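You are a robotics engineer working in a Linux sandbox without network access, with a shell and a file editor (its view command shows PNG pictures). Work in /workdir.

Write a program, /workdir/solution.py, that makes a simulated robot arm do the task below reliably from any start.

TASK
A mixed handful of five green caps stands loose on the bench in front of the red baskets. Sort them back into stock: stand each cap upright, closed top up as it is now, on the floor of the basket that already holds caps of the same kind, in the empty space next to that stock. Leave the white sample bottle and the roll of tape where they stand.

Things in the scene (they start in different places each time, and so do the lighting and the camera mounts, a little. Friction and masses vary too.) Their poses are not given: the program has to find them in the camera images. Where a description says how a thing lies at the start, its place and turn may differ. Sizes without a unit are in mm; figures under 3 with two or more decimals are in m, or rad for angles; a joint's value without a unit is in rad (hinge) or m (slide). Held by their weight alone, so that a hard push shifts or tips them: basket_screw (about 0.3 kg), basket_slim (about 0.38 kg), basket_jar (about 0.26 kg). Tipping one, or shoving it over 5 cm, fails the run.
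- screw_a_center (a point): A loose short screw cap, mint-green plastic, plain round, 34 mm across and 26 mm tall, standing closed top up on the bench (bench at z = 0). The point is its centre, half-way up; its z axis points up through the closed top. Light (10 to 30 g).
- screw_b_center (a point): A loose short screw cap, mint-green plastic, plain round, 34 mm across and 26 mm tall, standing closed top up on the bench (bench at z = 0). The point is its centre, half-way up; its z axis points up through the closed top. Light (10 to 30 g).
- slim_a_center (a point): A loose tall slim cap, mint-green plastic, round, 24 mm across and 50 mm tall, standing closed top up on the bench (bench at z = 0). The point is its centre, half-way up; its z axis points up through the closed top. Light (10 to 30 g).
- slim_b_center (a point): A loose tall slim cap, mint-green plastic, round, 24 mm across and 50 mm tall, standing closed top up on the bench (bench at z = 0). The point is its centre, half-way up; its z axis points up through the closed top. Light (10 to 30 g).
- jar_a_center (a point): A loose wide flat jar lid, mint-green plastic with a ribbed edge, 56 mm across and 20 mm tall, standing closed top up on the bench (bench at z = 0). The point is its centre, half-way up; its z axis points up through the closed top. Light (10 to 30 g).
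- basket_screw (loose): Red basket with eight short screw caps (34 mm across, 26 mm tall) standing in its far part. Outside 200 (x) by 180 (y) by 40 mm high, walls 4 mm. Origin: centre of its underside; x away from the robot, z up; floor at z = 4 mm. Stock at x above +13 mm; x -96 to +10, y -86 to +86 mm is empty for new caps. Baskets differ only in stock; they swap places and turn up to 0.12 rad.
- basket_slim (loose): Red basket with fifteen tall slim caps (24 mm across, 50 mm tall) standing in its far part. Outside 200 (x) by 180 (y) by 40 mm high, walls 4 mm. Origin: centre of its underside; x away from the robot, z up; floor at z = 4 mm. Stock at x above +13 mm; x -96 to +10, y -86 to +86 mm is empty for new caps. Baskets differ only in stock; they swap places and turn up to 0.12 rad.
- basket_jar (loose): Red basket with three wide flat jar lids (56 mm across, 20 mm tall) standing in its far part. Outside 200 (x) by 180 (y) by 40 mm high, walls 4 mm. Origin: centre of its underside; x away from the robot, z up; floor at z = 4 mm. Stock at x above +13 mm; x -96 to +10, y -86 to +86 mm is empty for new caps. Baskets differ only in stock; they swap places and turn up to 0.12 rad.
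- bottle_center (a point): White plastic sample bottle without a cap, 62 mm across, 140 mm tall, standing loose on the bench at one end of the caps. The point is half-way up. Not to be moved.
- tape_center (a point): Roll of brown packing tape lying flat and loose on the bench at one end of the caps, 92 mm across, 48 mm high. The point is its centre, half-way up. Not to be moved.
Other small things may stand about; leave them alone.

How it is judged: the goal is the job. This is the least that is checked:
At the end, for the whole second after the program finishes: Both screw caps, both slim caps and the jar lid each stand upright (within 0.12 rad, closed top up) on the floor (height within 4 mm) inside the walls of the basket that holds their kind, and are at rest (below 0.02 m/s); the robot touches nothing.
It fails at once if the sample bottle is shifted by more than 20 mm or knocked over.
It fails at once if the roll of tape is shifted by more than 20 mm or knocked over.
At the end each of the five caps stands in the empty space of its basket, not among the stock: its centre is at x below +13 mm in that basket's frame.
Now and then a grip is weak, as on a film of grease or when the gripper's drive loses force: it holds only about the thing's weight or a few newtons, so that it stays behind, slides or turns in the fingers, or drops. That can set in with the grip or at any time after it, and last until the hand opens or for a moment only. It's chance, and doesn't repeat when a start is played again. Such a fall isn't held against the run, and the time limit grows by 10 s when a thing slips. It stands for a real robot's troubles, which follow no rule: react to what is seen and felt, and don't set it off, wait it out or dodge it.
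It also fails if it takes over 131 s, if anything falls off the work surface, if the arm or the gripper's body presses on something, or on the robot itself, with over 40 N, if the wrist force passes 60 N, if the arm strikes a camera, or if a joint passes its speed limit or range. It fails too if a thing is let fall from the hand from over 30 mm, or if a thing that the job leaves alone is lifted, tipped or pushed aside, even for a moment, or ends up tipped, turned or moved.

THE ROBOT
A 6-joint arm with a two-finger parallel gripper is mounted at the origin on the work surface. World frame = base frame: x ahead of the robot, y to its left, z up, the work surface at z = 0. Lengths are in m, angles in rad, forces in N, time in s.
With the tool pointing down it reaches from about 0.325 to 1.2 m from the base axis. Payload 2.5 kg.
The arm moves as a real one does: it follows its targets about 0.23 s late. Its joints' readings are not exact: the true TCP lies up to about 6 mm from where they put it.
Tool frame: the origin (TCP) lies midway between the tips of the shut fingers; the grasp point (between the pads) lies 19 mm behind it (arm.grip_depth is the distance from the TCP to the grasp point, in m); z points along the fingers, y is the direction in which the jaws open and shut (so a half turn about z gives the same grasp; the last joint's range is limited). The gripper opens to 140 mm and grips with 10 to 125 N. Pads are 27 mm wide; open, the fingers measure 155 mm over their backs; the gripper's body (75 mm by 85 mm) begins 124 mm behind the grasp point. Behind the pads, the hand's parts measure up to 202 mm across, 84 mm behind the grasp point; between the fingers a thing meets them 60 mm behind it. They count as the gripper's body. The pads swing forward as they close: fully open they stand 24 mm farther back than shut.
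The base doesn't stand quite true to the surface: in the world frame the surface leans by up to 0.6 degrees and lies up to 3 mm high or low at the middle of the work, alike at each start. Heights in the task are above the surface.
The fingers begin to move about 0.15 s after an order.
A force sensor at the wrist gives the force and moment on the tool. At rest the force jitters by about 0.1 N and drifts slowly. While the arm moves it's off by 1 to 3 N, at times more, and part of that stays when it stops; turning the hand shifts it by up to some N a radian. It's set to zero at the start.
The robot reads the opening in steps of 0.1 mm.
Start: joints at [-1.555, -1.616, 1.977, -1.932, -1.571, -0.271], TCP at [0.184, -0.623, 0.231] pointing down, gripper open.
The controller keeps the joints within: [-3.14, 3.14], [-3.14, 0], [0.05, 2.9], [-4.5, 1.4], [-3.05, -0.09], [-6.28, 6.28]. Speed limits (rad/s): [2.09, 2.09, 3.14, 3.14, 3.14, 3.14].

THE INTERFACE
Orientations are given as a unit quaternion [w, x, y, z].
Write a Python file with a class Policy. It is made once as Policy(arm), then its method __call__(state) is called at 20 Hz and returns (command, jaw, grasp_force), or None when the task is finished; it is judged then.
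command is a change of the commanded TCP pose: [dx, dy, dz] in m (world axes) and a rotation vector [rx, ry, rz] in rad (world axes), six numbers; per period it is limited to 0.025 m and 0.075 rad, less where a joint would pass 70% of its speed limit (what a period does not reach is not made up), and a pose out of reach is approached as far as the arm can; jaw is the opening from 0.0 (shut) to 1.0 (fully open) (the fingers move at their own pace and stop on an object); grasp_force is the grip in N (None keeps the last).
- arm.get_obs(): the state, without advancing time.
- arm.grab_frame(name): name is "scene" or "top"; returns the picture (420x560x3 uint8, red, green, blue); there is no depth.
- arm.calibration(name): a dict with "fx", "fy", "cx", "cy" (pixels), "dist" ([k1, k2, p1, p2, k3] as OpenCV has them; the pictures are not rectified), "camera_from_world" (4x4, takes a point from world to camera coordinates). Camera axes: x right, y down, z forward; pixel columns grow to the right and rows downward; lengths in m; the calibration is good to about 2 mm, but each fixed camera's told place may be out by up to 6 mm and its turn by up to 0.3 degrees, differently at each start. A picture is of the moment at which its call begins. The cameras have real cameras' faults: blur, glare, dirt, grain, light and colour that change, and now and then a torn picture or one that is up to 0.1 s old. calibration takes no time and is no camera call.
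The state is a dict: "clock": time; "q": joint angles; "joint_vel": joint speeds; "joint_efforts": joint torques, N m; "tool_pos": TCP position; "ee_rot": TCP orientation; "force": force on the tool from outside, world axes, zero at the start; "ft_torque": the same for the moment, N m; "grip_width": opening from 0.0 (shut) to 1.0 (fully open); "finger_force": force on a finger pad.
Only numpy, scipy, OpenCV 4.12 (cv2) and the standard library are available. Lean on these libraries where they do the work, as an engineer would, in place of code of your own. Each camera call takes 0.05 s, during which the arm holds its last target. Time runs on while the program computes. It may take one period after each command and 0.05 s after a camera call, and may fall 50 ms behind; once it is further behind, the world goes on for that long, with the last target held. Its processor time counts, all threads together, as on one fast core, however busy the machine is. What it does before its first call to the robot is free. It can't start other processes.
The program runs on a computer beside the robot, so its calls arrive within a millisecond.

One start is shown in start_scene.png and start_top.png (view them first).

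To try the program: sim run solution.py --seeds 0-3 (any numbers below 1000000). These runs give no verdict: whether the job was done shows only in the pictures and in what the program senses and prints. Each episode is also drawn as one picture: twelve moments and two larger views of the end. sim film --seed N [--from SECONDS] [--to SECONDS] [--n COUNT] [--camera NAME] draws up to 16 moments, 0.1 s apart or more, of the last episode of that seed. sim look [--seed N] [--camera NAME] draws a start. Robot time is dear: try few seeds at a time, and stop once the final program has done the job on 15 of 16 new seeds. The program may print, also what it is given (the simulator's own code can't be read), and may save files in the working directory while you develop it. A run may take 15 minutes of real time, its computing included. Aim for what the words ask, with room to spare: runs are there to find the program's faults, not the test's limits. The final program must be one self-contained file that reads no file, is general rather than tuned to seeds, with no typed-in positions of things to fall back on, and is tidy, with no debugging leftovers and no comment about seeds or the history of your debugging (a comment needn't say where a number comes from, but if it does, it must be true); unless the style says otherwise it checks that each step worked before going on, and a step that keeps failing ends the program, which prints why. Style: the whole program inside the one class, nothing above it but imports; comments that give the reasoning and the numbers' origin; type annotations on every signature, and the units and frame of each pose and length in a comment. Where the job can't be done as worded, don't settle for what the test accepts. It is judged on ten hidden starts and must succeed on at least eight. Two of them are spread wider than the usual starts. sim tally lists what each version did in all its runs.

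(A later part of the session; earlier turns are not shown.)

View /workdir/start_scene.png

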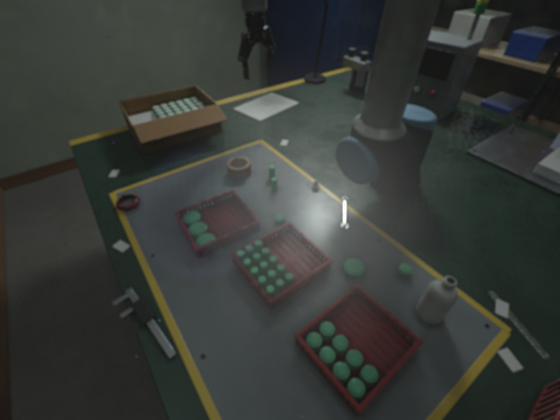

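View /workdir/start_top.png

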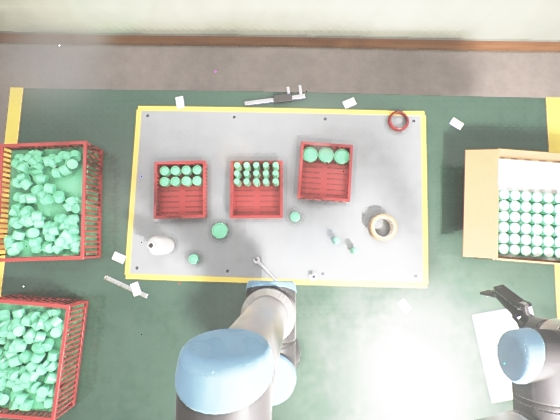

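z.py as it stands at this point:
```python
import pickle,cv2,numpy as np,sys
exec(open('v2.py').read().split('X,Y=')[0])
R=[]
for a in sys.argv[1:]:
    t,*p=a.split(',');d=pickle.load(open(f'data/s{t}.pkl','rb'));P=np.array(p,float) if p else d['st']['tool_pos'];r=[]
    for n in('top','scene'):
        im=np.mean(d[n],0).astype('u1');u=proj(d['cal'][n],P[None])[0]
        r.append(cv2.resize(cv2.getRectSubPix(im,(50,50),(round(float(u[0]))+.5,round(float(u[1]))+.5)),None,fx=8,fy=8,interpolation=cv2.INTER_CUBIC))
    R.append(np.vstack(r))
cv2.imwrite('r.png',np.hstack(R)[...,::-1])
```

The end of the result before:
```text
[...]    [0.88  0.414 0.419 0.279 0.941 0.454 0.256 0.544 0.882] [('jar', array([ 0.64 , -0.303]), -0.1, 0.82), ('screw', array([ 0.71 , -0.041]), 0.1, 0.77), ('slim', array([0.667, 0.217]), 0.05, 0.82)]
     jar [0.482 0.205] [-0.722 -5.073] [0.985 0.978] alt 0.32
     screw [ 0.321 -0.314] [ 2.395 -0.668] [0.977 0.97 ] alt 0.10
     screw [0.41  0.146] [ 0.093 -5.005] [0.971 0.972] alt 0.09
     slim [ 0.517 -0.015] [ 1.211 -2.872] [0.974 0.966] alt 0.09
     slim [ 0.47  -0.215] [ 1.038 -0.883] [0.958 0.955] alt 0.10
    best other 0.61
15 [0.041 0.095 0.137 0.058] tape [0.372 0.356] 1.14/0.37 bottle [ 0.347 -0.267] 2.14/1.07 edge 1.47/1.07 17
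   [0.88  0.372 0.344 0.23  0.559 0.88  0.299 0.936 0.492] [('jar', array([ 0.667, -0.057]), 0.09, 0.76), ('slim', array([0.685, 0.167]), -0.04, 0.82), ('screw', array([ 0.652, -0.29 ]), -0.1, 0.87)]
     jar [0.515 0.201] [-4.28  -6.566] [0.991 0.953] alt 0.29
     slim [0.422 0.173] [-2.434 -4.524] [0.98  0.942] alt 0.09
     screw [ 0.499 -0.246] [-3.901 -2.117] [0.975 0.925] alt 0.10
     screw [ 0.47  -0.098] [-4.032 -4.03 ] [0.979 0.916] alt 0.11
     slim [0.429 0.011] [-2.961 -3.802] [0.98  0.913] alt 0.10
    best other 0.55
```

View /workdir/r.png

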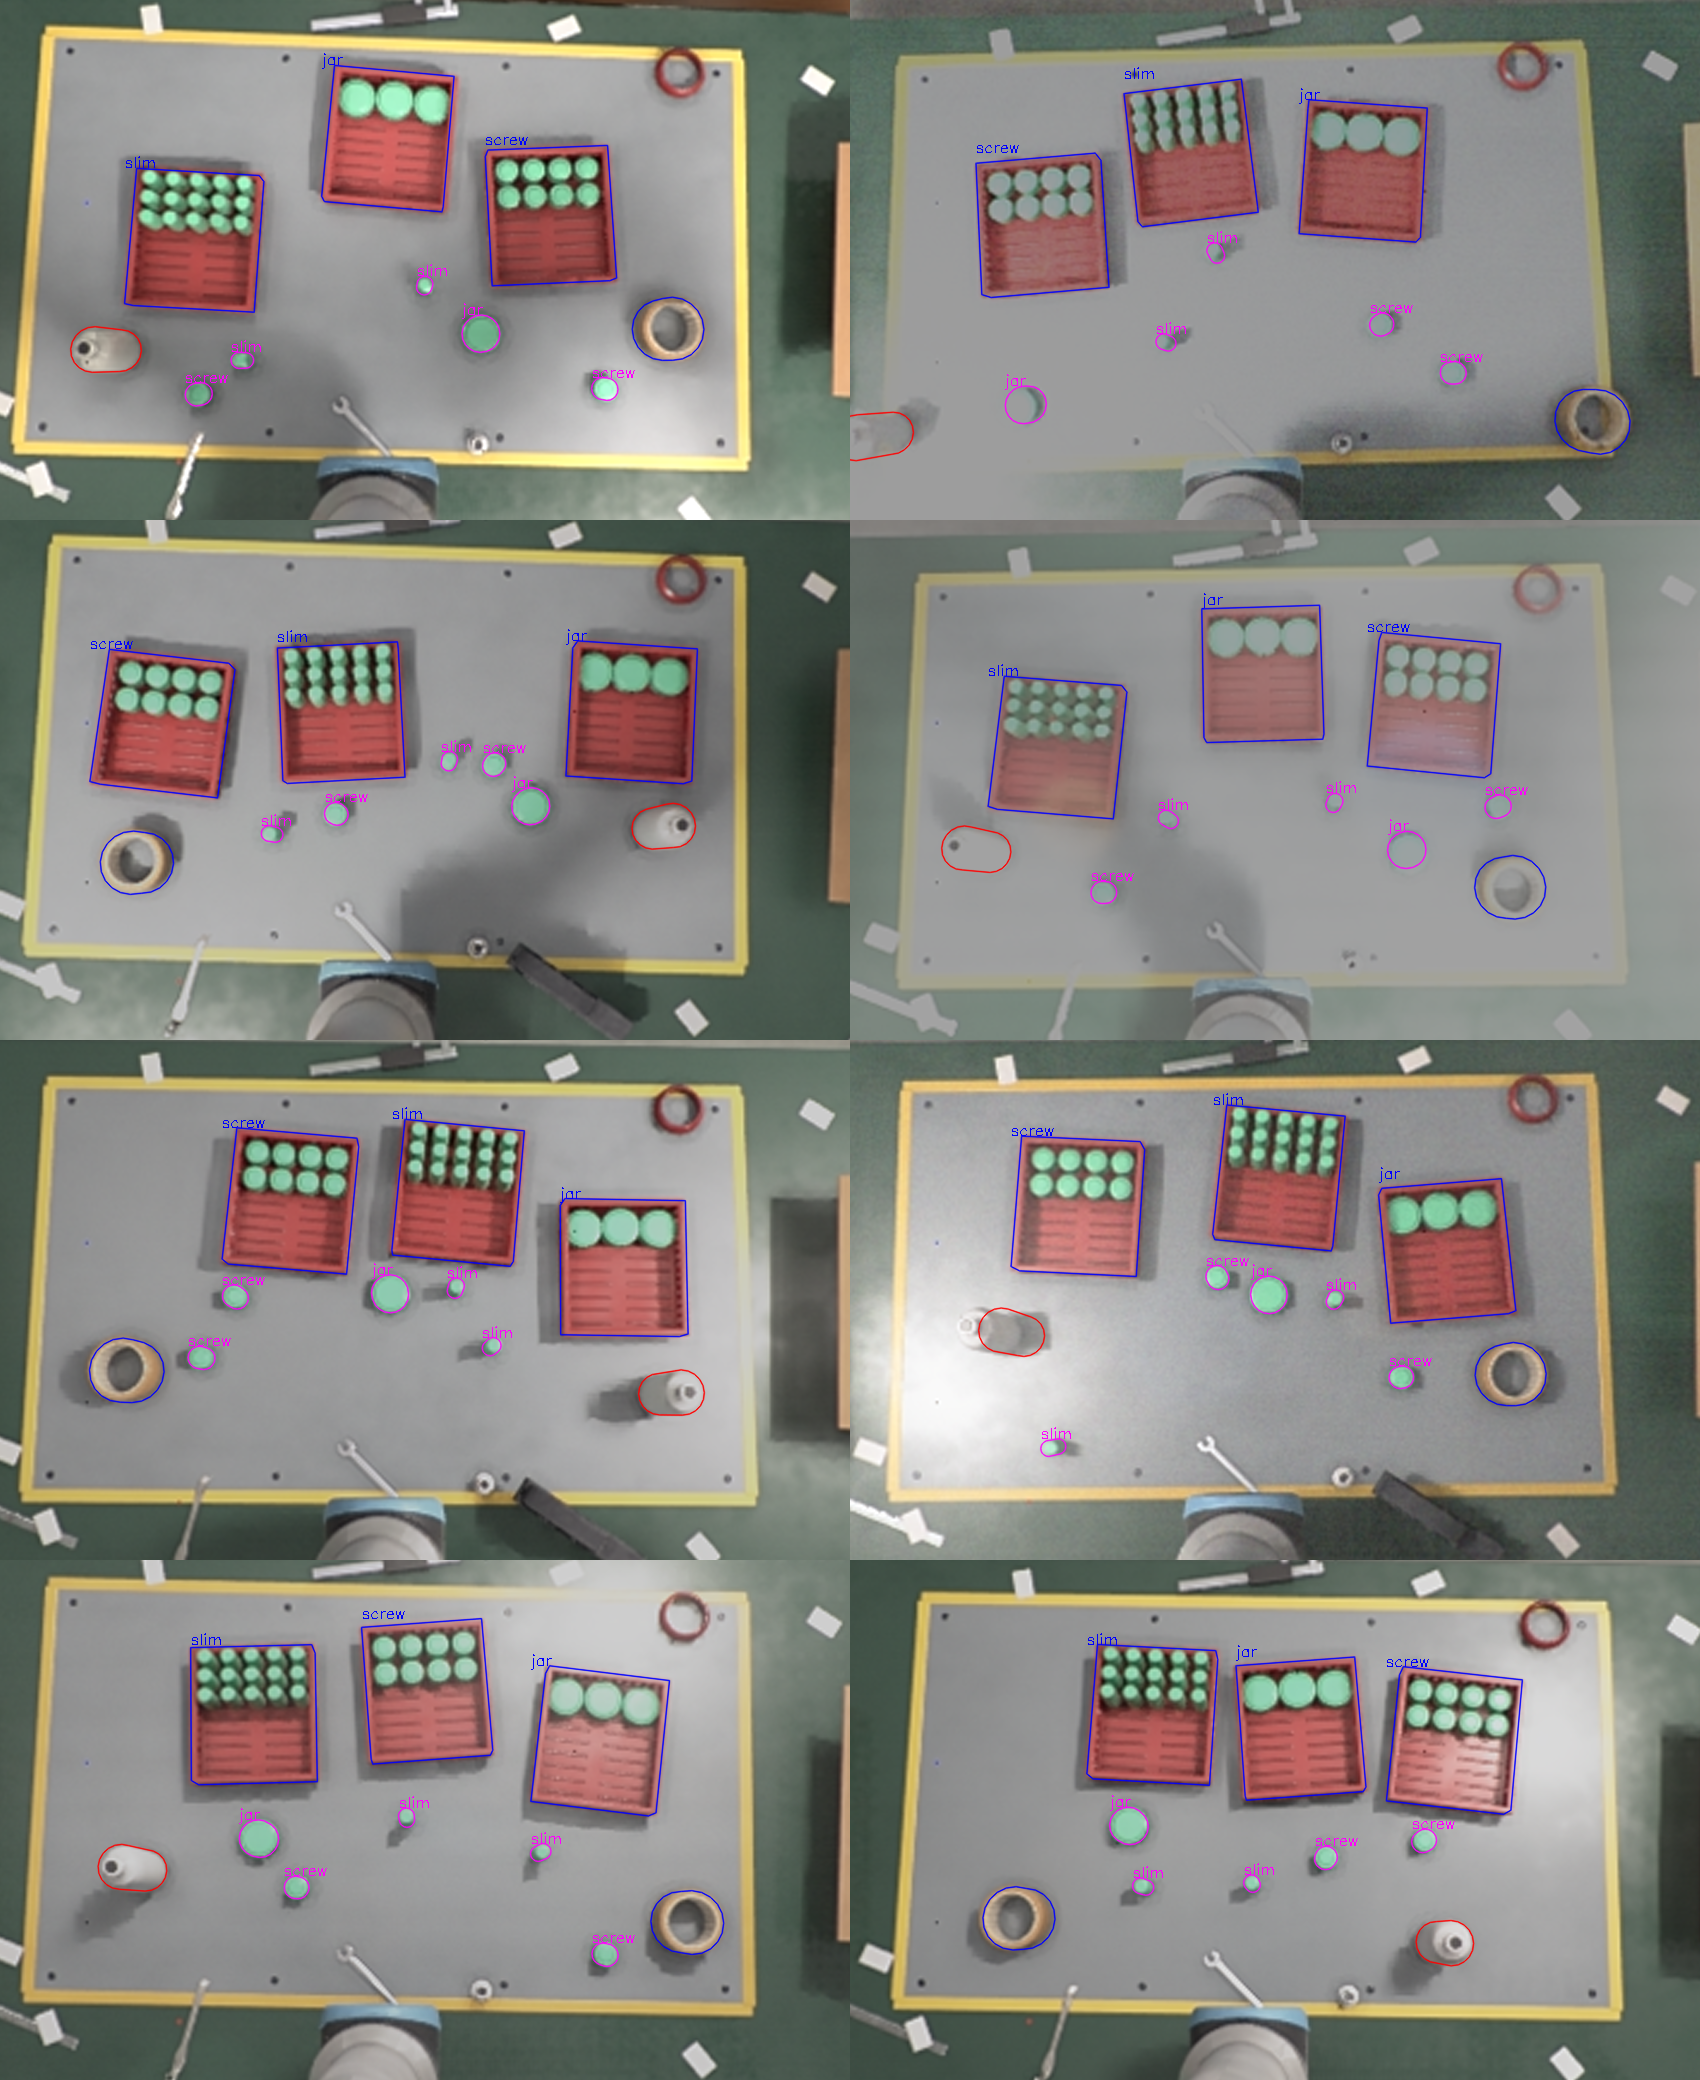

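```bash
cd /workdir; python3 z.py 13,.49,.37,.07 9,.305,.537,.07 11,.431,.411,.07 12,.398,-.396,.07 ; cp r.png r1.png; python3 z.py 9,.342,.335,.01 11,.429,-.223,.01 11,.5,-.115,.02 8,.349,-.329,.01
```

View /workdir/r1.png

View /workdir/r.png

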